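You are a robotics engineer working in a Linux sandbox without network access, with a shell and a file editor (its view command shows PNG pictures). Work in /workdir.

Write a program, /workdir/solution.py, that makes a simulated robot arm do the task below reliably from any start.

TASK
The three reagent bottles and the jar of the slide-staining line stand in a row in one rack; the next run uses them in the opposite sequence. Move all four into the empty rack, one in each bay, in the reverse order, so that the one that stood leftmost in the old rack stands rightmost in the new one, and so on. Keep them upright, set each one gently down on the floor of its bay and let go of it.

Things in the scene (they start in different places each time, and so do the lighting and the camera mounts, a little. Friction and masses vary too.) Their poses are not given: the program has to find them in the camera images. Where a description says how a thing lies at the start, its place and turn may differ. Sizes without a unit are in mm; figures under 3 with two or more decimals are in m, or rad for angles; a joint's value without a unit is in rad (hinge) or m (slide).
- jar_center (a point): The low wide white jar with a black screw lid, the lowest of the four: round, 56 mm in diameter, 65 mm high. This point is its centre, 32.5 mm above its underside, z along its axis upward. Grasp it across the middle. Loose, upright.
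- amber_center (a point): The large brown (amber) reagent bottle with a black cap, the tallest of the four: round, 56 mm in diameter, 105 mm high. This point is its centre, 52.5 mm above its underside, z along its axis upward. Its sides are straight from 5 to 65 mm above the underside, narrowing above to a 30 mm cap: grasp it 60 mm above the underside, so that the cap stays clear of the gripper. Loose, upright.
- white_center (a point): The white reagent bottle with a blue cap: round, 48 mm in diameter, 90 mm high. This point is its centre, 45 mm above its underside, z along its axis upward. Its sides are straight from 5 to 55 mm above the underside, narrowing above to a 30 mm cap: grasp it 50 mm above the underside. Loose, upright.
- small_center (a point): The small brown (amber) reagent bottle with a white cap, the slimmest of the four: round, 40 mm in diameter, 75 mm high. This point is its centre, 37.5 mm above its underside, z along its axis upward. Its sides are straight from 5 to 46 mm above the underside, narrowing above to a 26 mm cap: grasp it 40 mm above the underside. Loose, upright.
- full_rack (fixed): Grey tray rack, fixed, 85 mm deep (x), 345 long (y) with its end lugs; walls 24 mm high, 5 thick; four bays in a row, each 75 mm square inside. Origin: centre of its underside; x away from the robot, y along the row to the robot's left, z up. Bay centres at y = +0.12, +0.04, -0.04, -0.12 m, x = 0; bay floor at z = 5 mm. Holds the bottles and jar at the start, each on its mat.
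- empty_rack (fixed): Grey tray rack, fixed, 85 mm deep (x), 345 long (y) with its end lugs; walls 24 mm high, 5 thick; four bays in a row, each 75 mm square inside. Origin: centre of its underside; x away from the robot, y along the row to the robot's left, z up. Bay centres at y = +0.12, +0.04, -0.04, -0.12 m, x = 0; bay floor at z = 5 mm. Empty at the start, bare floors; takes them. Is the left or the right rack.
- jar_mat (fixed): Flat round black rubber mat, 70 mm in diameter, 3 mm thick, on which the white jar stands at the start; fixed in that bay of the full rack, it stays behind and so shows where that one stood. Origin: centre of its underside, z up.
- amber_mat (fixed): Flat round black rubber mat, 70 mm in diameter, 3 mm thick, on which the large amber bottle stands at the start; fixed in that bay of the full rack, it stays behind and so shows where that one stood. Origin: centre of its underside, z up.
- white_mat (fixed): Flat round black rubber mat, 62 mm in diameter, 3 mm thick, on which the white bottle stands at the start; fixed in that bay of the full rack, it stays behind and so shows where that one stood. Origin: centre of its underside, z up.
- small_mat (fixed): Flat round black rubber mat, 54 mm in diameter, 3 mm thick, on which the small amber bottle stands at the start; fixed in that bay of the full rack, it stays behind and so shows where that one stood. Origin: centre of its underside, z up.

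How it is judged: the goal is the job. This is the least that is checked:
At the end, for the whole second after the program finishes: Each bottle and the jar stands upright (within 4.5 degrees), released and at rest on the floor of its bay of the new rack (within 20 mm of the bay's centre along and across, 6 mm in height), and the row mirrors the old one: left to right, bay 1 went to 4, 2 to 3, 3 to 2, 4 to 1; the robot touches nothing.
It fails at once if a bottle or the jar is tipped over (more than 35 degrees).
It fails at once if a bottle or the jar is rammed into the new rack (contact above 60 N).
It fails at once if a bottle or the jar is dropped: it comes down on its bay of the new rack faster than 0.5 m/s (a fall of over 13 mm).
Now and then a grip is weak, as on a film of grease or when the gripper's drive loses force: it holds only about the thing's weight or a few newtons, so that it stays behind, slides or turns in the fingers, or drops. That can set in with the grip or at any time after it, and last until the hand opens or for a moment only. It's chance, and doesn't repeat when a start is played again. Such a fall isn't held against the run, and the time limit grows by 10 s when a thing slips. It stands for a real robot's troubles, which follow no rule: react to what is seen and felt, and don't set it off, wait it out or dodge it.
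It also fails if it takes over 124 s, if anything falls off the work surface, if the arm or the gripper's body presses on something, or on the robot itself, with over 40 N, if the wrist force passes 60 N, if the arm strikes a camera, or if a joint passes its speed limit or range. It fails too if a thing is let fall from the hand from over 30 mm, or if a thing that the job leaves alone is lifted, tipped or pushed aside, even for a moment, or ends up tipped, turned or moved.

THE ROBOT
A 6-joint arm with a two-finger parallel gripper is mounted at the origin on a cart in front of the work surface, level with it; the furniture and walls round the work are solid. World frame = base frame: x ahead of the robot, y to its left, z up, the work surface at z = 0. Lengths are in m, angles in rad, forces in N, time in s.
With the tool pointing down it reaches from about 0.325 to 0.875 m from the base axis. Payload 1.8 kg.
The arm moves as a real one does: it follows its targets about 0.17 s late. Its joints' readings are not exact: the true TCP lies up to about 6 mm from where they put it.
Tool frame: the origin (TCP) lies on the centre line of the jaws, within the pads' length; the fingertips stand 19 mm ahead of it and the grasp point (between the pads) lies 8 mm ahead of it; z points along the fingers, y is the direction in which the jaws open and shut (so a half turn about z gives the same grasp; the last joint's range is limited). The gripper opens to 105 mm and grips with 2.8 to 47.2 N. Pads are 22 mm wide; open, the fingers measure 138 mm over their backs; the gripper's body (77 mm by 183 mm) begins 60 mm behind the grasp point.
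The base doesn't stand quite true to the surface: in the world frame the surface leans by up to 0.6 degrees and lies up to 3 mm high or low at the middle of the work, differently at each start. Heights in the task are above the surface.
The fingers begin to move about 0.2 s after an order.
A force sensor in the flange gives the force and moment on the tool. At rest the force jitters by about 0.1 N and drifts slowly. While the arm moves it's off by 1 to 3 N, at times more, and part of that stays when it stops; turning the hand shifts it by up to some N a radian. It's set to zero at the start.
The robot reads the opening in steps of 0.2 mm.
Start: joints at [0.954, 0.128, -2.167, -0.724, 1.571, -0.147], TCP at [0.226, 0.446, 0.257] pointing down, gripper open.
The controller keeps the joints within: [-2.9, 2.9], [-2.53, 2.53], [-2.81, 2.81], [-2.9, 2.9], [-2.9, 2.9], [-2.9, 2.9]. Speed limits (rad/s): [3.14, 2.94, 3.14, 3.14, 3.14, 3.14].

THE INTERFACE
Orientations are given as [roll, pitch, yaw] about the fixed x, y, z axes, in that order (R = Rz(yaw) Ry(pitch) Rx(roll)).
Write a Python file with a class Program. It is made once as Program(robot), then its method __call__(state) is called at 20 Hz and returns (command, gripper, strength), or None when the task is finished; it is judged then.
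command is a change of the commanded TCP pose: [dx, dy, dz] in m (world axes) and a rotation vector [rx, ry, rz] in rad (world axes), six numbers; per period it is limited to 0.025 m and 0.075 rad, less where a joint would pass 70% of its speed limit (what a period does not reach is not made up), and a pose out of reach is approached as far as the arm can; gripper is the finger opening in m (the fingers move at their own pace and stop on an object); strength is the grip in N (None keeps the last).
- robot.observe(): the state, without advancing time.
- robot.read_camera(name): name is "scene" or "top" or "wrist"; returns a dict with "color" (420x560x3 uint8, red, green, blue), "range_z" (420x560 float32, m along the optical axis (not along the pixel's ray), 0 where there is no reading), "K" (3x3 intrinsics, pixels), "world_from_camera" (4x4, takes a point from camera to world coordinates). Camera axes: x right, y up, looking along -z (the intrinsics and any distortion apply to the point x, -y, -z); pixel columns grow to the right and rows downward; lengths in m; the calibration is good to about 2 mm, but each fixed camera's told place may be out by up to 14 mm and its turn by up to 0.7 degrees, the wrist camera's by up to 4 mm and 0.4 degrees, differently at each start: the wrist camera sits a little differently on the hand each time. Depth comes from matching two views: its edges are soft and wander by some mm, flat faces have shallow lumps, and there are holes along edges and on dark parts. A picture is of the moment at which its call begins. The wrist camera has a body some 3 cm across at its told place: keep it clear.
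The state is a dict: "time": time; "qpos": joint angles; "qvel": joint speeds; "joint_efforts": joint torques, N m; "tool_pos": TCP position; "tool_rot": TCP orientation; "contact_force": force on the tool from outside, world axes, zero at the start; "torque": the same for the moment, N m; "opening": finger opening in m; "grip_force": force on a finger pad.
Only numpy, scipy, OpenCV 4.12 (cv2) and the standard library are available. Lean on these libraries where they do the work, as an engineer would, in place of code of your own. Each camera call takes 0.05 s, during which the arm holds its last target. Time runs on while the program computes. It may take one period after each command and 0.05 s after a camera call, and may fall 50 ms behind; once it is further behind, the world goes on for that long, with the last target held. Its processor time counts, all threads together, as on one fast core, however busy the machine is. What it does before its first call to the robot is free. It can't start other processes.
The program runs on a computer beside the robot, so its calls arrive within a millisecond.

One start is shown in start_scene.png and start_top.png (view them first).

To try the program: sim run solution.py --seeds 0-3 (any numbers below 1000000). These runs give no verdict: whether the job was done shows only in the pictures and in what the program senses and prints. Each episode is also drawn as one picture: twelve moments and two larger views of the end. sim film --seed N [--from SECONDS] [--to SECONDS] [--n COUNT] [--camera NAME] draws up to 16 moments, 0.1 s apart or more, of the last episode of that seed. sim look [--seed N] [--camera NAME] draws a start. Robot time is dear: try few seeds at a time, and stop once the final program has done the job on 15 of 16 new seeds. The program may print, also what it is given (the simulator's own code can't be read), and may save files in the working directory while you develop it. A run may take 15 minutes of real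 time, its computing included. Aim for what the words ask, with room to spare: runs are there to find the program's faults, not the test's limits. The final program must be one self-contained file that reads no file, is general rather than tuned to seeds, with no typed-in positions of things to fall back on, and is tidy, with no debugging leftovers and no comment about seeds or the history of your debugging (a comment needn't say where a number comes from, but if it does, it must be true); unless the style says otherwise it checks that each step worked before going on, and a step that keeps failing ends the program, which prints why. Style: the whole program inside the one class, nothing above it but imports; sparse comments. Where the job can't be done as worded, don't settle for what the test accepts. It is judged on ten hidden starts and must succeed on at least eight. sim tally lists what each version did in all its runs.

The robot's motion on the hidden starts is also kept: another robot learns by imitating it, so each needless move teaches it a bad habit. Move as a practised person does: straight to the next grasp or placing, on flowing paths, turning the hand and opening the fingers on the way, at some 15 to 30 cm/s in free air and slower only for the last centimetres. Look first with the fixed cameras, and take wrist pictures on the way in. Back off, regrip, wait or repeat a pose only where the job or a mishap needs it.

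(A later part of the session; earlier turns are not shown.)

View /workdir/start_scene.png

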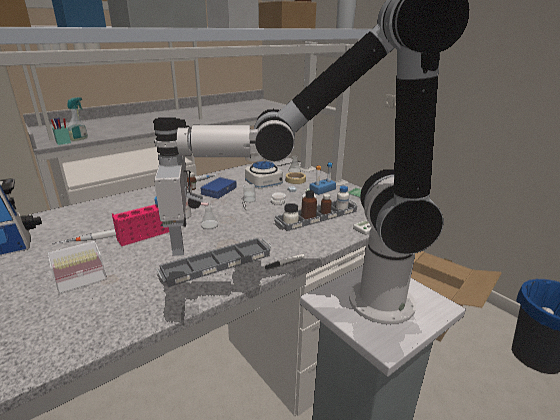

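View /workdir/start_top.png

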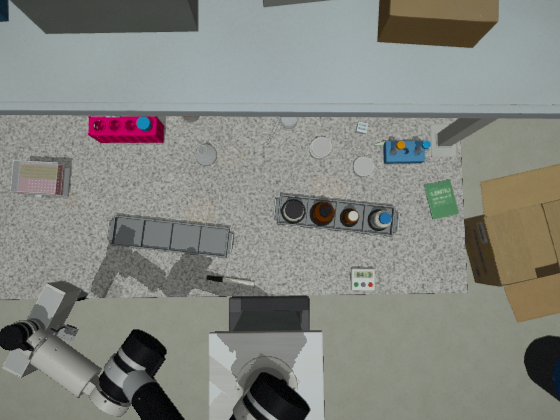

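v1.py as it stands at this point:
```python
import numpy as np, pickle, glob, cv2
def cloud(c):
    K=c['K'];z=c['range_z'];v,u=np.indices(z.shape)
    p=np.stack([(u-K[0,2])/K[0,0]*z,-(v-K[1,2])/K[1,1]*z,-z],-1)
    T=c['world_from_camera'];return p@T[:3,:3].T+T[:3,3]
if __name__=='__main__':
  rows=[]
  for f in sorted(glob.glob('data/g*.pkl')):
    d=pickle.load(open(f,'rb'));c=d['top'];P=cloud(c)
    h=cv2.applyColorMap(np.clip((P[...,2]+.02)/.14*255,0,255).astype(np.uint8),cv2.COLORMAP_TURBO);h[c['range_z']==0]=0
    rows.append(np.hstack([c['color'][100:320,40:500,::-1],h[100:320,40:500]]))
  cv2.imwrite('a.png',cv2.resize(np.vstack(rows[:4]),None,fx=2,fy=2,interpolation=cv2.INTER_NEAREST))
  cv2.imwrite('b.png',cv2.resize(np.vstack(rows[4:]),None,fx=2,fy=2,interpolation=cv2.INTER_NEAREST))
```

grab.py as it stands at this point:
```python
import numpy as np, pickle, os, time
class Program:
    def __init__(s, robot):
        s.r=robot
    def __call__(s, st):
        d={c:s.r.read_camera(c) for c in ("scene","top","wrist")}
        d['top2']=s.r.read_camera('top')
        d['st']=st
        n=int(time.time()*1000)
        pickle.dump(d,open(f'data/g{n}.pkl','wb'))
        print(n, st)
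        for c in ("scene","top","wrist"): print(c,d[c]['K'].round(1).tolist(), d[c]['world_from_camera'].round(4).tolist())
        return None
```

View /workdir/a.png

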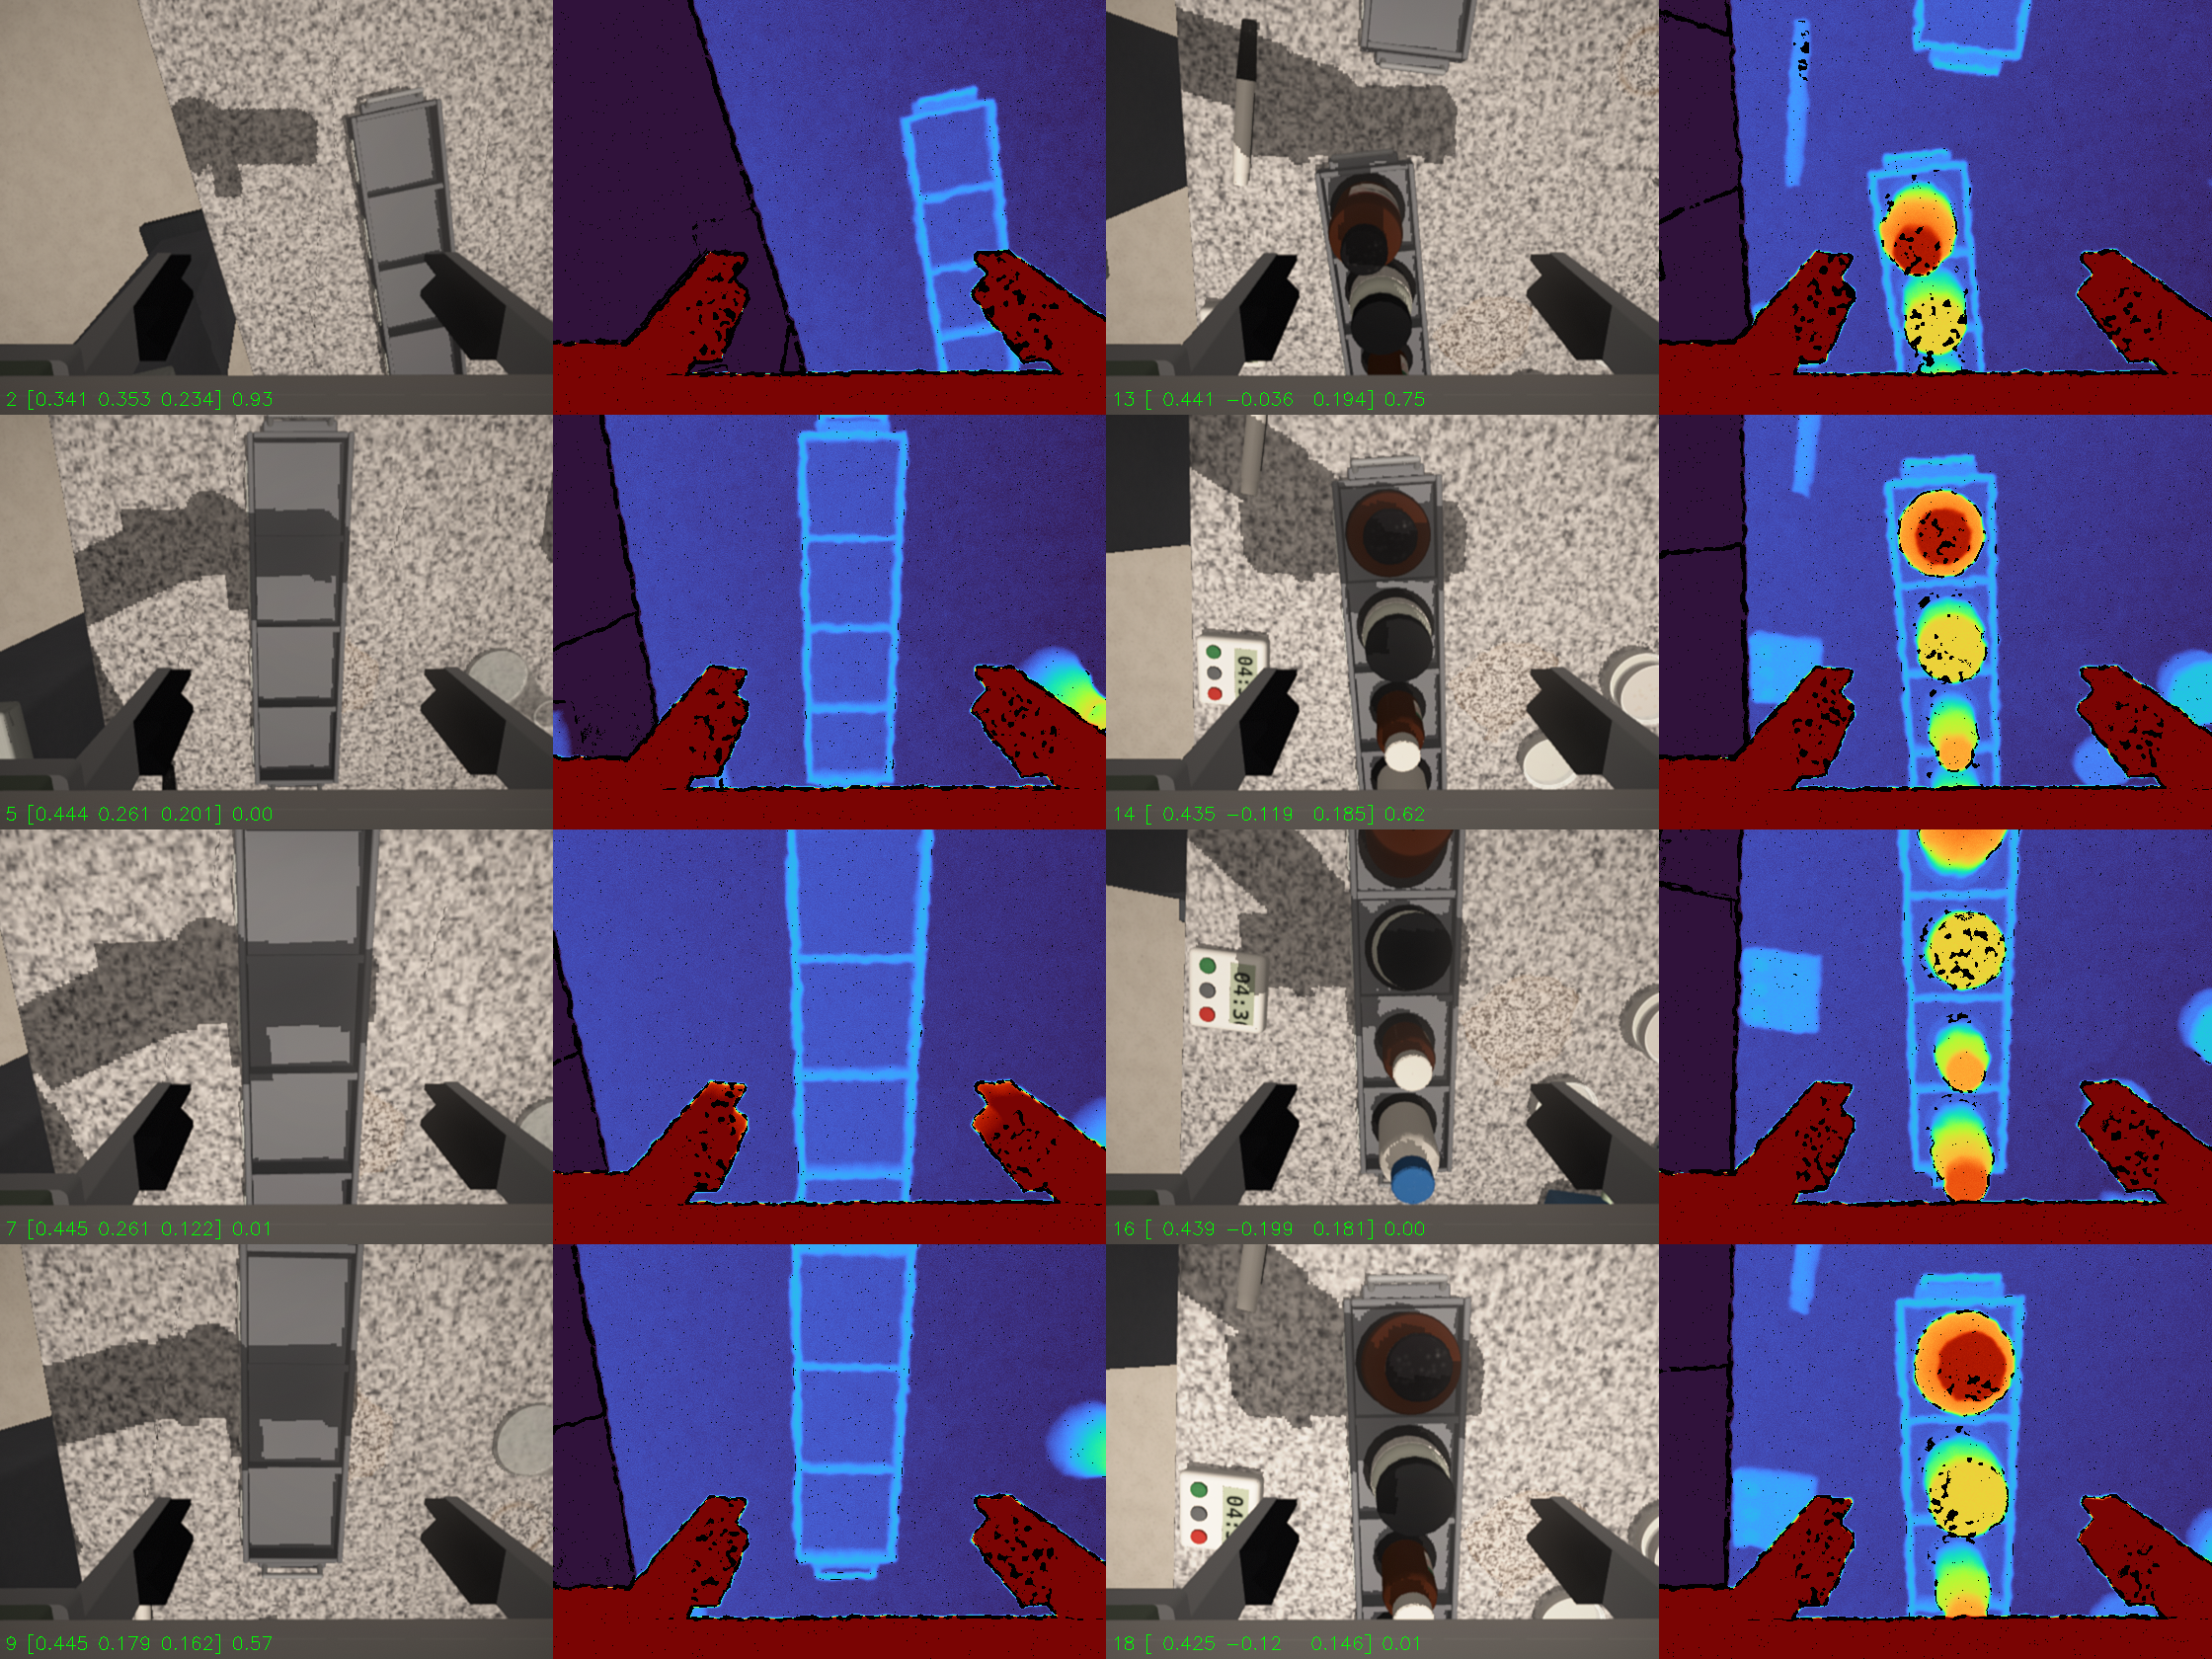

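```bash
cd /workdir; cat > v6.py <<'E'
from v1 import *
from scipy.spatial.transform import Rotation as R
ims=[]
for f in sorted(glob.glob('data/g*.pkl')):
    d=pickle.load(open(f,'rb'));c=d['wrist'];st=d['st'];P=cloud(c)[c['range_z']>0]
    Q=(P-st['tool_pos'])@R.from_euler('xyz',st['tool_rot']).as_matrix()
    Q=Q[(Q[:,2]<.04)]
    im=np.zeros((500,900,3),np.uint8)
    for a,b,o in ((1,2,(200,300)),(0,2,(500,300)),(1,0,(200,430))):
        u=(Q[:,a]*2000+o[0]).astype(int);v=(Q[:,b]*2000+o[1]).astype(int);k=(u>=0)&(u<900)&(v>=0)&(v<500)
        if b==0:k&=Q[:,2]>-.01
        im[v[k],u[k]]=255;cv2.drawMarker(im,o,(0,0,255))
    ims.append(im[130:,:700])
    out=[]
    for s in (1,-1):
        F=Q[(s*Q[:,1]>.03)&(Q[:,2]>-.02)&(abs(Q[:,0])<.03)]
        pad=F[(abs(F[:,0])<.005)&(F[:,2]<.008)]
        T=F[(F[:,2]>0)&(F[:,2]<.012)&(abs(F[:,1])>.057)]
        out+=[np.median(pad[:,1]),np.median(T[:,0]),np.percentile(F[:,2],99)]
    print((np.array(out)*1000).round(1))
cv2.imwrite('a.png',cv2.resize(np.vstack([np.hstack(ims[:2]),np.hstack(ims[2:4])]),None,fx=1.5,fy=1.5))
E
python3 v6.py
cat > v7.py <<'E'
from v1 import *
import time
from scipy.optimize import least_squares
top,pics,log=pickle.load(open('data/fly.pkl','rb'))
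def plane(P):
    q=P[(abs(P[:,2])<.012)]
    keep=np.ones(len(q),bool)
    A=np.c_[q[:,:2],np.ones(len(q))]
    for tol in (.006,.003,.002,.0015):
        c=np.linalg.lstsq(A[keep],q[keep,2],rcond=None)[0]; keep=abs(A@c-q[:,2])<tol
    return c
def walls(p,xy):
    d=xy-p[:2];c,s=np.cos(p[2]),np.sin(p[2]);x=d[:,0]*c+d[:,1]*s;y=-d[:,0]*s+d[:,1]*c
    side=np.hypot(abs(x)-.04,np.maximum(abs(y)-.16,0));cross=np.hypot(y-np.clip(np.round(y/.08),-2,2)*.08,np.maximum(abs(x)-.04,0))
    return np.minimum(side,cross)
for i,(st,c) in enumerate(pics):
    P=cloud(c)[c['range_z']>0];pl=plane(P[::23]);h=P[:,2]-P[:,:2]@pl[:2]-pl[2]
    s=f"{i} {st['tool_pos'].round(3)} pl {pl[:2].round(4)} {(pl[2]+pl[:2]@[.44,st['tool_pos'][1]])*1e3:.1f}"
    for p0 in ([.444,.26,-.035],[.432,-.16,.17]):
        p0=np.array(p0);xy=P[(h>.02)&(h<.028),:2];xy=xy[walls(p0,xy)<.03][::3]
        if len(xy)<100:continue
        r=least_squares(walls,p0,args=(xy,),loss='cauchy',f_scale=.003,x_scale=[1,1,10])
        s+=f" rack {(r.x*1000).round(1)} n{len(xy)} {np.mean(r.fun<.004):.2f}"
    for y,H,rr in ((.12,.113,.015),(.04,.073,.028),(-.04,.083,.013),(-.12,.098,.015)):
        p=np.array([.432,-.16])+y*np.array([-.17,.985])
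        k=(np.linalg.norm(P[:,:2]-p,axis=1)<.05)&(abs(h-H)<.004)
        if k.sum()>100:
            q=P[k,:2];m=np.median(q,0);q=q[np.linalg.norm(q-m,axis=1)<rr+.006]
            (cx,cy),r=cv2.minEnclosingCircle((q*1000).astype(np.float32));M=cv2.moments(cv2.convexHull((q*1000).astype(np.float32)))
            s+=f"\n     {H} mean {(q.mean(0)*1000).round(1)} hull {M['m10']/M['m00']:.1f} {M['m01']/M['m00']:.1f} r {np.sqrt(M['m00']/np.pi):.1f} h {np.median(h[k])*1000:.1f}"
    print(s)
E
python3 v7.py
```

View /workdir/a.png

```text
[ 55.6   9.4  31.5 -57.6   9.3  30.1]
[ 57.8  10.5  30.9 -53.9  11.6  31.5]
[ 59.3   3.2  29.8 -54.3   7.8  28.9]
[ 59.7   3.8  32.4 -53.1   8.9  31. ]
[ 58.3   3.   28.2 -52.4  13.8  31.2]
[ 56.9  12.3  29.1 -53.7  12.3  31.3]
[ 59.2   5.8  26.3 -52.9  10.5  29.2]
[ 56.8  10.8  27.9 -55.6  10.5  30. ]
0 [0.234 0.442 0.257] pl [-0.013  -0.0053] -4.0 rack [447.8 242.9 -26.3] n573 0.85
1 [0.277 0.406 0.248] pl [-0.0148 -0.0042] -3.9 rack [447.6 242.4 -30.9] n831 0.88
2 [0.341 0.353 0.234] pl [-0.0155 -0.0034] -3.5 rack [447.  241.8 -32.5] n1049 0.88
3 [0.399 0.298 0.213] pl [-0.0155 -0.0029] -3.0 rack [447.4 241.5 -31.2] n1376 0.92
4 [0.436 0.266 0.203] pl [-0.0154 -0.0022] -2.7 rack [447.7 241.1 -30. ] n1704 0.92
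5 [0.444 0.261 0.201] pl [-0.0156 -0.0024] -2.7 rack [447.6 240.8 -30.3] n1693 0.95
6 [0.45  0.263 0.188] pl [-0.0155 -0.0022] -2.7 rack [447.7 240.7 -29.4] n1685 0.94
7 [0.445 0.261 0.122] pl [-0.0153 -0.0022] -2.6 rack [447.6 240.9 -30.2] n2159 1.00
8 [0.444 0.245 0.126] pl [-0.0153 -0.0023] -2.5 rack [447.6 240.9 -29.5] n2128 0.99
9 [0.445 0.179 0.162] pl [-0.0152 -0.0014] -2.3 rack [447.3 240.8 -30.7] n1943 0.99
10 [0.446 0.114 0.196] pl [-0.0151 -0.0003] -2.2 rack [447.  240.8 -28.5] n1146 1.00 rack [ 437.2 -173.1  168.4] n432 0.56
11 [0.444 0.094 0.199] pl [-0.0149  0.0001] -2.2 rack [446.9 240.7 -27. ] n1055 1.00 rack [ 438.6 -173.   181. ] n516 0.63
12 [0.442 0.045 0.195] pl [-0.0144  0.0007] -2.1 rack [447.2 241.1 -30.3] n817 0.99 rack [ 437.4 -173.1  170.7] n607 0.64
     0.113 mean [416.3 -51.8] hull 416.5 -54.0 r 14.5 h 113.0
13 [ 0.441 -0.036  0.194] pl [-0.0141  0.0007] -2.0 rack [445.7 240.8 -18.7] n412 0.94 rack [ 437.2 -163.6  185.1] n988 0.67
     0.113 mean [416.2 -53.3] hull 415.9 -54.4 r 14.6 h 113.0
     0.073 mean [ 434.1 -133. ] hull 434.5 -135.1 r 24.1 h 72.9
14 [ 0.435 -0.119  0.185] pl [-0.0137  0.0012] -2.0 rack [ 438.6 -173.1  185.3] n1628 0.80
     0.113 mean [416.1 -55.3] hull 416.0 -55.8 r 14.8 h 113.1
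     0.073 mean [ 433.1 -132.8] hull 433.3 -134.6 r 24.0 h 72.9
     0.083 mean [ 446.6 -212. ] hull 447.0 -213.8 r 12.6 h 82.6
15 [ 0.435 -0.18   0.181] pl [-0.0129  0.0022] -2.1 rack [ 438.5 -173.4  187.3] n1673 0.90
     0.113 mean [417.  -62.7] hull 417.2 -62.2 r 10.2 h 113.1
     0.073 mean [ 433.1 -134.1] hull 433.3 -134.9 r 23.5 h 72.9
     0.083 mean [ 446.3 -213. ] hull 446.8 -214.3 r 12.9 h 82.8
     0.098 mean [ 459.2 -281.1] hull 458.3 -284.0 r 9.7 h 97.5
16 [ 0.439 -0.199  0.181] pl [-0.0127  0.0022] -2.2 rack [ 438.4 -173.5  187.2] n1672 0.89
     0.073 mean [ 433.3 -134. ] hull 433.4 -134.7 r 23.5 h 73.0
     0.083 mean [ 446.1 -213.5] hull 446.6 -214.6 r 12.9 h 83.0
     0.098 mean [ 460.7 -289.4] hull 461.3 -291.6 r 14.8 h 97.9
17 [ 0.438 -0.185  0.176] pl [-0.013   0.0019] -2.1 rack [ 438.5 -173.5  186.3] n1750 0.90
     0.113 mean [417.  -67.5] hull 417.1 -67.0 r 6.3 h 112.8
     0.073 mean [ 433.2 -134.1] hull 433.3 -134.8 r 23.6 h 72.9
     0.083 mean [ 446.  -212.9] hull 446.4 -214.2 r 12.6 h 82.9
     0.098 mean [ 459.  -282.5] hull 459.7 -283.4 r 9.3 h 97.6
18 [ 0.425 -0.12   0.146] pl [-0.0134  0.0012] -2.0 rack [ 438.5 -173.2  186.1] n2036 0.82
     0.113 mean [415.3 -54.4] hull 415.8 -55.4 r 15.0 h 113.1
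     0.073 mean [ 433.8 -132.9] hull 433.5 -135.2 r 24.2 h 73.0
     0.083 mean [ 444.9 -205.5] hull 445.1 -206.9 r 8.2 h 82.5
```

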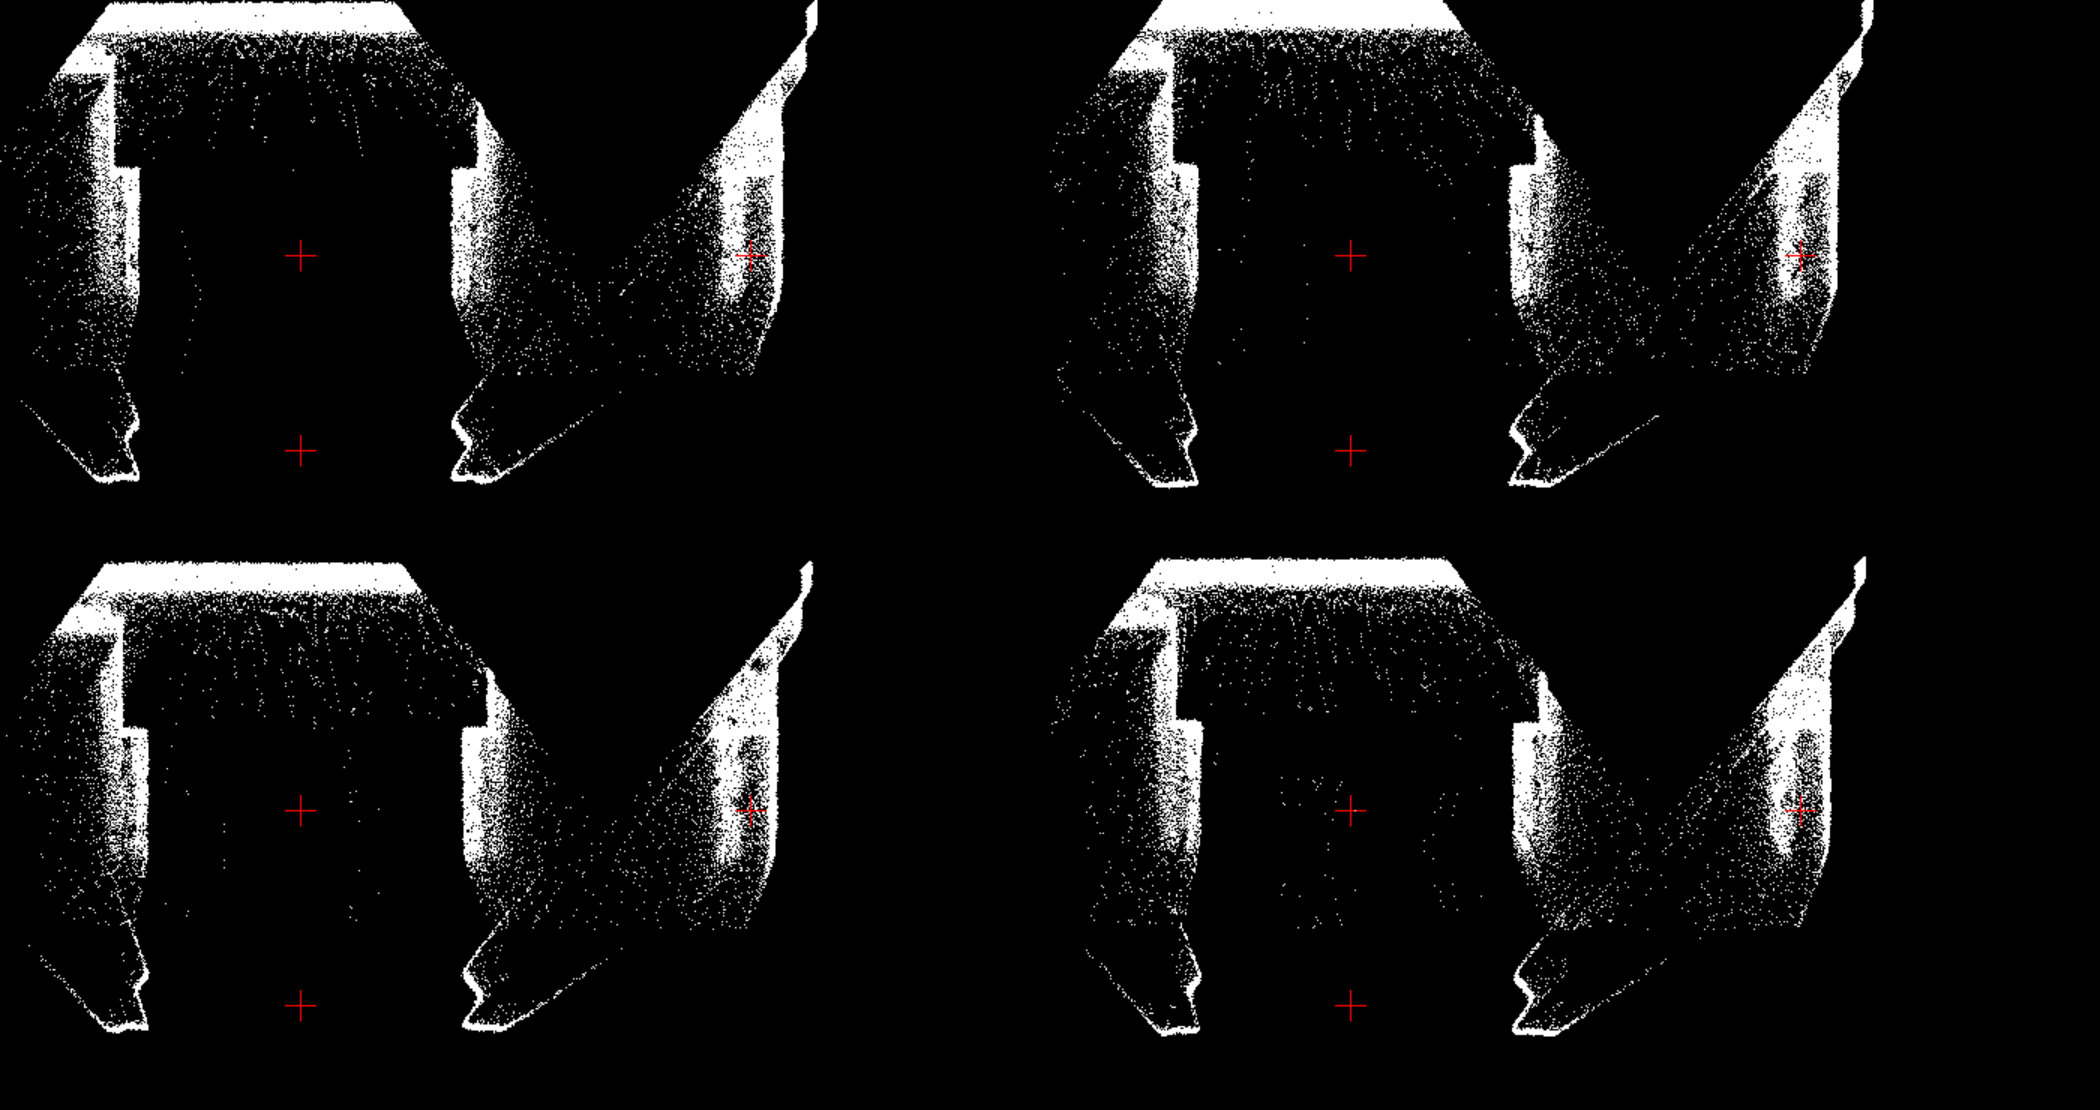

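```bash
cd /workdir; cat > v8.py <<'E'
from v1 import *
from scipy.spatial.transform import Rotation as R
from v7 import plane,pics
im=np.zeros((960,1600),np.float32)
for n,p in enumerate(([416,-55.6],[433.3,-134.8],[446.6,-214.4],[461.2,-291.8])):
  for i in (13,14,15,16,17,18):
    c=pics[i][1];P=cloud(c)[c['range_z']>0];pl=plane(P[::23]);h=(P[:,2]-P[:,:2]@pl[:2]-pl[2])*1000-8
    r=np.linalg.norm(P[:,:2]*1000-p,axis=1);k=(r<45)&(h>-5)&(h<110)
    np.add.at(im,((900-h[k]*8).astype(int),(r[k]*8+n*400).astype(int)),90)
im=cv2.cvtColor(np.clip(im,0,255).astype(np.uint8),cv2.COLOR_GRAY2BGR)
for z in range(0,111,10): cv2.line(im,(0,900-z*8),(1600,900-z*8),(120,40,40));cv2.putText(im,str(z),(360,898-z*8),0,.5,(0,255,0))
for x in range(0,1600,80): cv2.line(im,(x,0),(x,960),(120,40,40))
cv2.imwrite('a.png',im)
print('FING')
for f in sorted(glob.glob('data/g*.pkl')):
    d=pickle.load(open(f,'rb'));c=d['wrist'];st=d['st'];P=cloud(c)[c['range_z']>0]
    Q=(P-st['tool_pos'])@R.from_euler('xyz',st['tool_rot']).as_matrix();o=[]
    for s in (1,-1):
        F=Q[(s*Q[:,1]>.04)&(s*Q[:,1]<.075)&(abs(Q[:,0])<.025)&(Q[:,2]<.008)&(Q[:,2]>-.04)]
        M=F[F[:,2]>-.012];inner=np.percentile(s*M[:,1],8)
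        pad=F[s*F[:,1]<inner+.002]
        o.append([s*inner,np.percentile(M[:,0],85),np.percentile(pad[:,2],2)])
    print('FING',(np.array(o)*1e3).round(1).ravel(),(np.mean(o,0)*1e3).round(1))
E
python3 v8.py | grep FING
```

View /workdir/a.png

```text
FING
FING [ 51.4   9.9 -27.8 -54.3   9.8 -28.2] [ -1.5   9.9 -28. ]
FING [ 54.2  11.3 -29.2 -51.6  11.7 -29.6] [  1.3  11.5 -29.4]
FING [ 55.1   7.8 -27.  -51.4   8.2 -26.4] [  1.9   8.  -26.7]
FING [ 55.4   9.3 -28.5 -50.7   9.1 -29.1] [  2.3   9.2 -28.8]
FING [ 55.4  13.6 -25.4 -50.7  14.  -25.5] [  2.4  13.8 -25.4]
FING [ 53.7  12.8 -25.4 -51.7  12.4 -25.5] [  1.   12.6 -25.4]
FING [ 55.5  11.  -30.1 -50.5  11.1 -30.4] [  2.5  11.  -30.2]
FING [ 53.   11.2 -28.5 -53.   11.  -28.3] [  0.   11.1 -28.4]
```

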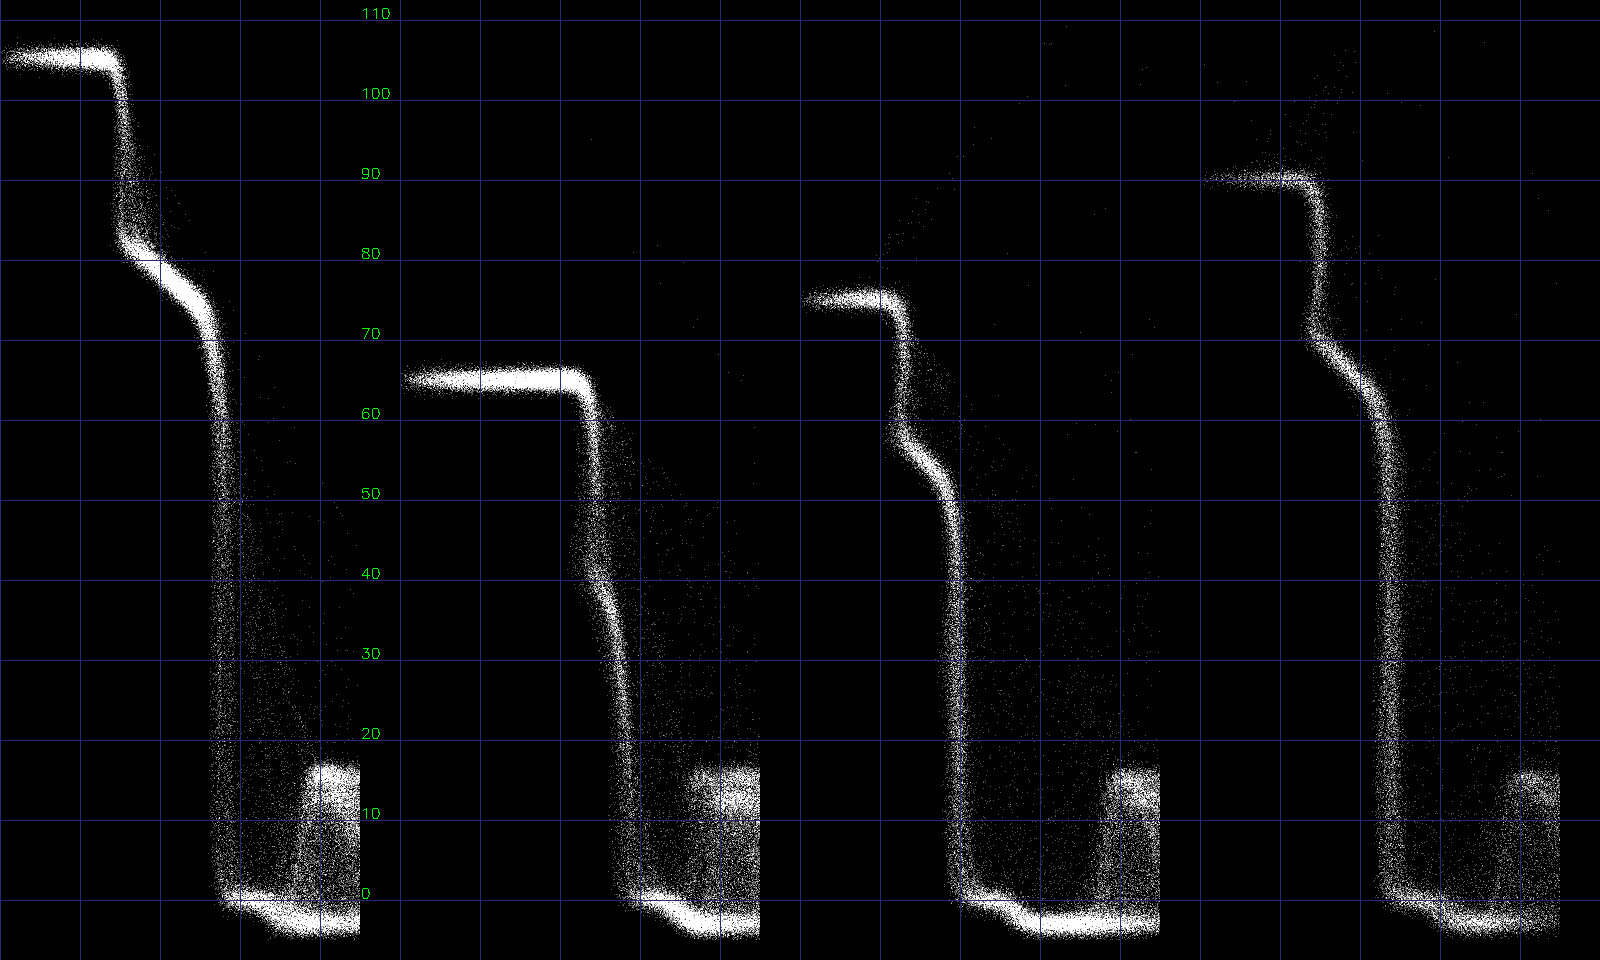

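```bash
cd /workdir; cat > solution.py <<'E'
from types import SimpleNamespace

import cv2
import numpy as np
from scipy import ndimage
from scipy.optimize import least_squares, linear_sum_assignment
from scipy.spatial import cKDTree
from scipy.spatial.transform import Rotation


class Program:
    DT = 0.05
    SPEED = 0.25
    ACCEL = 0.7
    GRIP = 30.0
    GRASP_AHEAD = 0.008
    TIP_AHEAD = 0.019
    BAYS = (0.12, 0.04, -0.04, -0.12)
    FLOOR = 0.005
    MAT = 0.003
    WALL = 0.024
    UP = np.array([0.0, 0.0, 1.0])
    CELL = 0.004
    MAP_ORIGIN = np.array([0.24, -0.62])
    MAP_SHAPE = (140, 310)
    # name: (is brown, grasp height, side outline as (radius, height)), in mm
    KINDS = {
        "jar": (False, 35, [(28, 0), (28, 27), (26.5, 36), (24, 42), (24, 65)]),
        "amber bottle": (True, 60, [(28, 0), (28, 63), (25.5, 73), (15, 82), (15, 105)]),
        "white bottle": (False, 50, [(24, 0), (24, 55), (22, 63), (15, 70), (15, 90)]),
        "small bottle": (True, 40, [(20, 0), (20, 45), (18.5, 51), (13, 58), (13, 75)]),
    }

    def __init__(self, robot):
        cv2.setNumThreads(1)
        self.robot = robot
        self.vessels = [self.make_vessel(name, *kind) for name, kind in self.KINDS.items()]
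        self.script = self.run()

    def __call__(self, state):
        self.state = state
        try:
            return next(self.script, None)
        except RuntimeError as reason:
            print("Stopped:", reason)
            return None

    @staticmethod
    def make_vessel(name, brown, grasp, side):
        outline = np.array([(0, 0), *side, (0, side[-1][1])], float)
        dense = np.vstack([np.linspace(a, b, 120) for a, b in zip(outline, outline[1:])])
        grid = np.mgrid[0:80, -60:160].reshape(2, -1).T.astype(float)
        inside = [cv2.pointPolygonTest(outline.astype(np.float32), tuple(p), False) >= 0 for p in grid]
        field = cKDTree(dense).query(grid)[0] * np.where(inside, -1e-3, 1e-3)
        return SimpleNamespace(name=name, brown=brown, grasp=grasp * 1e-3, radius=side[0][0] * 1e-3,
                               height=side[-1][1] * 1e-3, field=field.reshape(80, 220),
                               pos=None, bay=None, seen=False)

    def log(self, *a):
        pass

    # ---- the job

    def run(self):
        self.target = self.state["tool_pos"].copy()
        self.yaw = self.state["tool_rot"][2]
        self.jaws = self.state["opening"]
        self.calibrate_wrist()
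        self.survey()
        self.state = self.robot.observe()
        outermost_first = sorted(self.vessels, key=lambda v: -abs(v.pos[1] - self.new.pose[1]))
        for v in outermost_first:
            yield from self.pick(v)
            yield from self.place(v)
        yield from self.follow(self.line(self.target + self.UP * (v.height - v.grasp + 0.045)))
        for _ in range(4):
            yield self.command(self.target)

    def pick(self, v):
        def goal():
            return v.pos + self.UP * (v.grasp + self.GRASP_AHEAD)

        def look():
            view = self.wrist_view()
            self.fit_rack(self.old, view)
            self.fit_rack(self.new, view)
            self.fit_standing(v, view)

        self.log("pick", v.name)
        path = self.arch(goal(), self.TIP_AHEAD, 0.03, [o for o in self.vessels])
        yield from self.follow(path, self.old.pose[2] + np.pi / 2, goal, look, (0.45, 0.3, 0.18, 0.11, 0.06),
                               jaws=2 * v.radius + 0.03)
        self.log("close", v.name, goal(), self.state["tool_pos"])
        self.jaws = 0.0
        for _ in range(40):
            yield self.command(self.target)
            if self.state["grip_force"] > 0.5 * self.GRIP:
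                break
        self.log("closed", self.state["opening"], goal(), self.state["tool_pos"])
        v.hang = self.UP * (v.grasp + self.GRASP_AHEAD)

    def place(self, v):
        def goal():
            xy = self.bay_centre(self.new, v.bay)
            return np.r_[xy, self.surface(xy) + self.FLOOR] - self.hand(self.new.pose[2] + np.pi / 2) @ v.hang

        def look():
            view = self.wrist_view()
            self.fit_rack(self.new, view)
            self.fit_held(v, view)

        path = self.arch(goal(), v.hang[2], v.radius, [o for o in self.vessels if o is not v])
        yield from self.follow(path, self.new.pose[2] + np.pi / 2, goal, look, (0.7, 0.55, 0.4, 0.27, 0.17, 0.09, 0.04))
        self.log("down", goal(), self.state["tool_pos"])
        for _ in range(16):
            yield self.command(self.target - self.UP * 0.0005)
            if self.state["contact_force"][2] > 6:
                break
        self.log("open", goal(), self.state["tool_pos"], self.state["contact_force"])
        v.pos = self.state["tool_pos"] + self.hand(self.yaw) @ v.hang
        self.jaws = 2 * v.radius + 0.03
        for _ in range(30):
            yield self.command(self.target)
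            if self.state["opening"] > 2 * v.radius + 0.012:
                break

    # ---- motion

    @staticmethod
    def hand(yaw):
        return Rotation.from_euler("xyz", [np.pi, 0, yaw]).as_matrix()

    def command(self, target, yaw=None):
        step = target - self.target
        step *= min(1.0, 0.024 / max(np.linalg.norm(step), 1e-9))
        turn = 0.0 if yaw is None else np.clip(yaw - self.yaw, -0.07, 0.07)
        self.target = self.target + step
        self.yaw += turn
        return np.r_[step, 0, 0, turn], self.jaws, self.GRIP

    def line(self, goal):
        return np.linspace(self.target, goal, 40)

    def arch(self, goal, reach, radius, obstacles):
        """Shortest rounded up-over-down path on which a load hanging `reach` below the TCP clears everything."""
        start = self.target
        span = goal[:2] - start[:2]
        length = max(np.linalg.norm(span), 1e-4)
        bend = min(0.13, length / 2)
        t = np.linspace(0, 1, 25)
        s = np.r_[0, bend * t ** 2, np.linspace(bend, length - bend, 25), length - bend * (1 - t) ** 2, length]
        xy = start[:2] + np.outer(s / length, span)
        need = np.maximum(self.clutter[self.cell(xy)] + 0.01, self.WALL + 0.016) + self.surface(xy)
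        for o in obstacles:
            near = np.linalg.norm(xy - o.pos[:2], axis=1) < o.radius + radius + 0.012
            need[near] = np.maximum(need[near], o.pos[2] + o.height + 0.02)
        need = np.where(np.minimum(s, length - s) < 0.008, -1.0, need + reach)
        levels = np.arange(0, 0.24, 0.01)
        z0, z1 = (g.reshape(-1, 1) for g in np.meshgrid(start[2] + levels, goal[2] + 0.055 + levels))
        slope = (z1 - z0) / length
        rise, fall = np.maximum(start[2], z0 - 0.07), np.maximum(goal[2] + 0.025, z1 - 0.07)
        z = np.hstack([np.full_like(z0, start[2]),
                       z0 + (rise - z0) * (1 - t) ** 2 + slope * bend * t ** 2,
                       z0 + slope * s[26:51],
                       z1 + (fall - z1) * t ** 2 - slope * bend * (1 - t) ** 2,
                       np.full_like(z0, goal[2])])
        cost = np.hypot(np.diff(s), np.diff(z)).sum(1) + 100 * np.maximum(need - z, 0).max(1)
        return np.c_[xy, z[cost.argmin()]]

    def timetable(self, path):
        along = np.r_[0, np.cumsum(np.linalg.norm(np.diff(path, axis=0), axis=1))]
        s, ds = np.linspace(0, max(along[-1], 1e-4), 200, retstep=True)
        points = np.column_stack([np.interp(s, along, c) for c in path.T])
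        left = s[-1] - s
        speed = np.minimum.reduce([np.full_like(s, self.SPEED), np.sqrt(2 * self.ACCEL * (s + ds / 4)),
                                   np.sqrt(2 * self.ACCEL * (left + ds / 4)), 0.025 + 3.5 * left])
        return np.r_[0, np.cumsum(2 * ds / (speed[1:] + speed[:-1]))], points, left

    def follow(self, path, yaw=None, goal=None, look=None, marks=(), jaws=None):
        """Run along a path, looking at the given distances from its end and bending it to the updated goal."""
        times, points, left = self.timetable(path)
        flat = np.linalg.norm(points[:, :2] - points[0, :2], axis=1)
        share = flat / flat[-1] if flat[-1] > 0.02 else 1 - left / left[0]
        yaws = self.yaw + (0 if yaw is None else yaw - self.yaw) * share ** 2 * (3 - 2 * share)
        marks = [m for m in marks if m < left[0] - 0.03]
        shift = np.zeros(3)
        clock = 0.0
        while clock < times[-1] or (goal and np.linalg.norm(goal() - self.target) > 0.001):
            clock += self.DT
            remaining = np.interp(clock, times, left)
            looking = bool(marks) and remaining < marks[0]
            if jaws is not None and remaining < max(0.8 * left[0] - 0.08, 0.1):
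                self.jaws = jaws
            if goal:
                shift += 0.3 * (goal() - path[-1] - shift)
            # The target stands still during a picture, so aim at the middle of that double period.
            when = clock + looking * self.DT / 2
            point = np.array([np.interp(when, times, c) for c in points.T])
            yield self.command(point + shift, np.interp(when, times, yaws))
            if looking:
                marks = [m for m in marks if m < remaining - 0.02]
                look()
                clock += self.DT

    # ---- geometry

    def surface(self, xy):
        return xy @ self.plane[:2] + self.plane[2]

    def bay_centre(self, rack, bay):
        x, y, yaw = rack.pose
        return np.array([x, y]) + self.BAYS[bay] * np.array([-np.sin(yaw), np.cos(yaw)])

    def cell(self, xy):
        index = np.round((xy - self.MAP_ORIGIN) / self.CELL).astype(int)
        return tuple(np.clip(index, 0, np.array(self.MAP_SHAPE) - 1).T)

    @staticmethod
    def in_rack(pose, xy):
        x, y = xy[..., 0] - pose[0], xy[..., 1] - pose[1]
        c, s = np.cos(pose[2]), np.sin(pose[2])
        return x * c + y * s, y * c - x * s

    def wall_distances(self, pose, xy):
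        x, y = self.in_rack(pose, xy)
        side = np.hypot(abs(x) - 0.04, np.maximum(abs(y) - 0.16, 0))
        cross = np.hypot(y - np.clip(np.round(y / 0.08), -2, 2) * 0.08, np.maximum(abs(x) - 0.04, 0))
        return side, cross

    @staticmethod
    def skin_distance(v, pos, axis, points):
        offset = points - pos
        z = offset @ axis
        r = np.sqrt(np.maximum((offset ** 2).sum(-1) - z ** 2, 0))
        return ndimage.map_coordinates(v.field, [r * 1e3, z * 1e3 + 60], order=1, mode="nearest")

    @staticmethod
    def thin(points, count):
        return points[::len(points) // count + 1]

    # ---- perception

    @staticmethod
    def cloud(picture, pose, stride=1):
        depth = picture["range_z"][::stride, ::stride]
        rows, cols = np.nonzero(depth)
        z, K = depth[rows, cols], picture["K"]
        local = np.c_[(cols * stride - K[0, 2]) / K[0, 0] * z, (K[1, 2] - rows * stride) / K[1, 1] * z, -z]
        return local @ pose[:3, :3].T + pose[:3, 3], picture["color"][rows * stride, cols * stride].astype(float)

    def fit_plane(self, points, tolerances):
        points = self.thin(points[abs(points[:, 2]) < 0.04], 4000)
        if len(points) < 300:
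            return None
        rows = np.c_[points[:, :2], np.ones(len(points))]
        plane = np.array([0, 0, np.percentile(points[:, 2], 35)])
        for tolerance in tolerances:
            keep = abs(rows @ plane - points[:, 2]) < tolerance
            plane = np.linalg.lstsq(rows[keep], points[keep, 2], rcond=None)[0]
        return plane

    def calibrate_wrist(self):
        """Correct the wrist camera's place on the hand by where it sees the finger pads."""
        picture = self.robot.read_camera("wrist")
        tool = np.eye(4)
        tool[:3, :3] = Rotation.from_euler("xyz", self.state["tool_rot"]).as_matrix()
        tool[:3, 3] = self.state["tool_pos"]
        self.told_mount = np.linalg.inv(tool) @ picture["world_from_camera"]
        points, _ = self.cloud(picture, self.told_mount)
        x, y, z = points.T
        corners = []
        for side in (1, -1):
            finger = points[(abs(side * y - 0.057) < 0.018) & (abs(x) < 0.025) & (abs(z + 0.016) < 0.024)]
            lower = finger[finger[:, 2] > -0.012]
            if len(lower) < 100:
                raise RuntimeError("the wrist camera does not see the fingers")
            face = np.percentile(side * lower[:, 1], 8)
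            pad = finger[side * finger[:, 1] < face + 0.002]
            corners.append([np.percentile(lower[:, 0], 85), side * face, np.percentile(pad[:, 2], 2)])
        self.mount = self.told_mount.copy()
        self.mount[:3, 3] += np.clip([0.011, 0, -0.028] - np.mean(corners, axis=0), -0.005, 0.005)

    def survey(self):
        """Rough layout from the top camera: both racks, which vessel stands where, and the clutter."""
        picture = self.robot.read_camera("top")
        points, colours = self.cloud(picture, picture["world_from_camera"])
        inside = abs((points[:, :2] - self.MAP_ORIGIN) / self.CELL / self.MAP_SHAPE - 0.5).max(1) < 0.5
        inside &= (points[:, 2] > -0.04) & (points[:, 2] < 0.2)
        points, colours = points[inside], colours[inside]
        self.plane = self.fit_plane(points, (0.025, 0.015, 0.008, 0.005, 0.004))
        if self.plane is None:
            raise RuntimeError("the top camera does not see the work surface")
        heights = points[:, 2] - self.surface(points[:, :2])
        total, count = np.zeros((2, *self.MAP_SHAPE))
        np.add.at(total, self.cell(points[:, :2]), heights)
        np.add.at(count, self.cell(points[:, :2]), 1)
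        gap, nearest = ndimage.distance_transform_edt(count == 0, return_indices=True)
        relief = ((total / np.maximum(count, 1))[tuple(nearest)] * (gap < 6)).astype(np.float32)

        def bay_points(rack, bay):
            return np.linalg.norm(points[:, :2] - self.bay_centre(rack, bay), axis=1) < 0.025

        racks = self.find_racks(relief)
        tops = np.array([[np.percentile(np.r_[0, heights[bay_points(r, b)]], 92) for b in range(4)] for r in racks])
        full = tops.mean(1).argmax()
        if tops[full].min() < 0.05 or tops[1 - full].max() > 0.04:
            raise RuntimeError("did not find one full and one empty rack")
        self.old, self.new = racks[full], racks[1 - full]
        red, green, blue = colours.T
        brown = (red > 1.5 * green) & (red > 2 * blue) & (red > 15)
        is_brown = [brown[bay_points(self.old, b)].mean() > 0.1 for b in range(4)]
        mismatch = [[abs(top - self.FLOOR - self.MAT - v.height) + 0.02 * (v.brown != b)
                     for top, b in zip(tops[full], is_brown)] for v in self.vessels]
        self.log("survey", tops[full], [brown[bay_points(self.old, b)].mean() for b in range(4)])
        for v, bay in zip(self.vessels, linear_sum_assignment(mismatch)[1]):
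            v.bay = 3 - bay
            self.guess_position(v)

        cells = np.indices(self.MAP_SHAPE).transpose(1, 2, 0) * self.CELL + self.MAP_ORIGIN
        for rack in racks:
            x, y = self.in_rack(rack.pose, cells)
            relief[(abs(x) < 0.055) & (abs(y) < 0.185)] = 0
        self.clutter = cv2.dilate(cv2.medianBlur(relief, 5), cv2.getStructuringElement(cv2.MORPH_ELLIPSE, (33, 33)))

    def find_racks(self, relief):
        low = np.clip(relief, -0.004, 0.013)
        patch = np.mgrid[-24:25, -52:53].transpose(1, 2, 0) * self.CELL
        yaws = np.radians(np.arange(-30, 31, 2))
        scores = []
        for yaw in yaws:
            x, y = self.in_rack((0, 0, yaw), patch)
            edge = np.maximum(abs(x) - 0.04, abs(y) - 0.163)
            rim, around = np.exp(-(edge / 0.005) ** 2), np.exp(-((edge - 0.018) / 0.006) ** 2)
            scores.append(cv2.filter2D(low, -1, rim / rim.sum() - around / around.sum(),
                                       borderType=cv2.BORDER_CONSTANT))
        scores = np.array(scores)
        racks = []
        for _ in range(2):
            k, i, j = np.unravel_index(scores.argmax(), scores.shape)
            scores[:, max(i - 20, 0):i + 21, max(j - 70, 0):j + 71] = -1
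            racks.append(SimpleNamespace(pose=np.r_[self.MAP_ORIGIN + self.CELL * np.array([i, j]), yaws[k]],
                                         seen=False))
        return racks

    def guess_position(self, v):
        xy = self.bay_centre(self.old, 3 - v.bay)
        v.pos = np.r_[xy, self.surface(xy) + self.FLOOR + self.MAT]

    def wrist_view(self):
        picture = self.robot.read_camera("wrist")
        tool = picture["world_from_camera"] @ np.linalg.inv(self.told_mount)
        local, _ = self.cloud(picture, self.mount, 2)
        x, y, z = local.T
        fingers = (abs(x) < 0.015) & (abs(y) > self.state["opening"] / 2 - 0.003) & (z < 0.024)
        local = local[~fingers & (z > -0.047)]
        points = local @ tool[:3, :3].T + tool[:3, 3]
        plane = self.fit_plane(points, (0.01, 0.005, 0.003, 0.002, 0.0015))
        if plane is not None and abs(plane[:2]).max() < 0.035:
            self.plane = plane
        return SimpleNamespace(points=points, local=local, tool=tool,
                               heights=points[:, 2] - self.surface(points[:, :2]))

    def fit_rack(self, rack, view):
        xy = view.points[abs(view.heights - self.WALL) < 0.004, :2]
        xy = self.thin(xy[np.minimum(*self.wall_distances(rack.pose, xy)) < (0.015 if rack.seen else 0.045)], 400)
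        if len(xy) < 150:
            return
        pose = rack.pose.copy()
        if not rack.seen:
            shifts = np.mgrid[-9:10, -9:10].reshape(2, -1).T * 0.004
            misses = np.minimum(*self.wall_distances(pose, xy - shifts[:, None]))
            pose[:2] += shifts[np.minimum(misses, 0.008).mean(1).argmin()]
        pose = least_squares(lambda p: np.minimum(*self.wall_distances(p, xy)), pose, loss="cauchy",
                             f_scale=0.003, x_scale=(1, 1, 10), max_nfev=12).x
        side, cross = self.wall_distances(pose, xy)
        x, y = self.in_rack(pose, xy)
        on_side, on_cross = side < 0.004, (cross < 0.004) & (side > 0.008)
        self.log("rack", rack is self.old, pose, (on_side & (x > 0)).sum(), (on_side & (x < 0)).sum(), on_cross.sum(), len(xy))
        if min((on_side & (x > 0)).sum(), (on_side & (x < 0)).sum(), on_cross.sum()) < 15:
            return
        if np.ptp(y[on_side]) < 0.11 or (on_side | on_cross).mean() < 0.55:
            return
        other = self.new if rack is self.old else self.old
        if not other.seen:
            other.pose[:2] += pose[:2] - rack.pose[:2]
        rack.pose, rack.seen = pose, True
        for v in self.vessels:
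            if not v.seen:
                self.guess_position(v)

    def fit_vessel(self, v, pos, axis, points, reach=0.012):
        """Refine a vessel's underside centre and axis on the depth points; None if they do not bear it out."""
        points = self.thin(points[abs(self.skin_distance(v, pos, axis, points)) < reach], 400)
        if len(points) < 80:
            return None
        across = np.linalg.svd(axis[None])[2][1:]

        def unpack(p):
            tilted = axis + p[3:] @ across / v.height
            tilted /= np.linalg.norm(tilted)
            return pos + p[:3] + (axis - tilted) * v.height / 2, tilted

        fit = least_squares(lambda p: np.r_[self.skin_distance(v, *unpack(p * 1e-3), points) * 1e3, 0.1 * p],
                            np.zeros(5), loss="cauchy", max_nfev=12, ftol=1e-3)
        self.log("fit", v.name, len(points), (abs(fit.fun) < 2).mean(), fit.nfev, *unpack(fit.x * 1e-3))
        return unpack(fit.x * 1e-3) if (abs(fit.fun) < 2).mean() > 0.65 else None

    def fit_standing(self, v, view):
        points = view.points[(view.heights > self.WALL + 0.006)
                             & (np.linalg.norm(view.points[:, :2] - v.pos[:2], axis=1) < 0.05)]
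        fit = self.fit_vessel(v, v.pos, self.UP, points)
        if fit and self.old.seen:
            pos, axis = fit
            v.pos, v.seen = pos + (axis - self.UP) * v.grasp, True

    def fit_held(self, v, view):
        points = view.local[(np.linalg.norm(view.local[:, :2], axis=1) < 0.05) & (view.heights > self.WALL + 0.006)]
        fit = self.fit_vessel(v, v.hang, -self.UP, points)
        if fit:
            v.hang = fit[0]
E
cat > dev.py <<'E'
import sys, pickle, time, numpy as np
np.set_printoptions(precision=4, suppress=True, linewidth=200)
E
cat > mk.sh <<'E'
#!/bin/bash
# dev.py = solution.py + recorder
sed 's/^class Program:/class Base:/' solution.py > dev.py
cat >> dev.py <<'P'


import pickle, time, os
np.set_printoptions(precision=4, suppress=True, linewidth=200)
class Rec:
    def __init__(s, r): s.r=r; s.pics=[]
    def observe(s): return s.r.observe()
    def read_camera(s, n):
        t=s.r.observe(); p=s.r.read_camera(n); s.pics.append((n,t,p)); return p
class Program(Base):
    def __init__(s, robot):
        s.rec=Rec(robot); s.states=[]; s.lines=[]
        super().__init__(s.rec)
    def log(s,*a):
        s.lines.append((s.state['time'],)+tuple(np.array(x) if isinstance(x,np.ndarray) else x for x in a))
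    def __call__(s, st):
        t=time.process_time()
        try: out=super().__call__(st)
        except Exception:
            import traceback; print(traceback.format_exc()); out=None
        s.states.append((st,s.target.copy(),s.jaws,time.process_time()-t))
        if not hasattr(s,'tag'):
            s.tag='%d'%(abs(hash(s.rec.pics[1][2]['world_from_camera'].round(5).sum()))%100000); print('tag',s.tag); os.makedirs('data/'+s.tag,exist_ok=True); s.n=0
            for f in os.listdir('data/'+s.tag): os.remove(f'data/{s.tag}/{f}')
            s.f=open(f'data/{s.tag}/log.pkl','wb')
        pickle.dump((s.states,s.lines),s.f); s.f.flush(); s.states=[]; s.lines=[]
        for p in s.rec.pics:
            pickle.dump(p,open(f'data/{s.tag}/p{s.n:03d}.pkl','wb'),protocol=5); s.n+=1
        s.rec.pics=[]
        return out
P
E
chmod +x mk.sh; ./mk.sh
cat > show.py <<'E'
import pickle,sys,numpy as np
np.set_printoptions(precision=4, suppress=True, linewidth=200)
def load(tag):
    S,L=[],[];f=open(f'data/{tag}/log.pkl','rb')
    try:
        while True:
            a,b=pickle.load(f);S+=a;L+=b
    except EOFError: pass
    return S,L
if __name__=='__main__':
    S,L=load(sys.argv[1])
    if len(sys.argv)>2:
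        a,b=map(float,sys.argv[2:4])
        for st,tg,j,c in S:
            if a<=st['time']<=b: print(f"{st['time']:.2f}",(st['tool_pos']*1e3).round(1),(tg*1e3).round(1),st['contact_force'].round(1),f"op {st['opening']*1e3:.1f}/{j*1e3:.0f} g {st['grip_force']:.1f} cpu {c*1e3:.0f}")
    else:
        for l in L: print(*[round(x,4) if isinstance(x,float) else x for x in l])
E
sim run dev.py --seeds 1
```

```text
seed 1: ran (31.84 s, 0.09 s of it while the program computed)
  peaks (forces smoothed over 0.04 s; joint_speed as a share of its limit): {'wrist_N': 18.0, 'joint_speed': 0.38}
  printed:
    tag 91075
seed 1 drawn, picture: /workdir/pics/film_10_1.png
1 run
```

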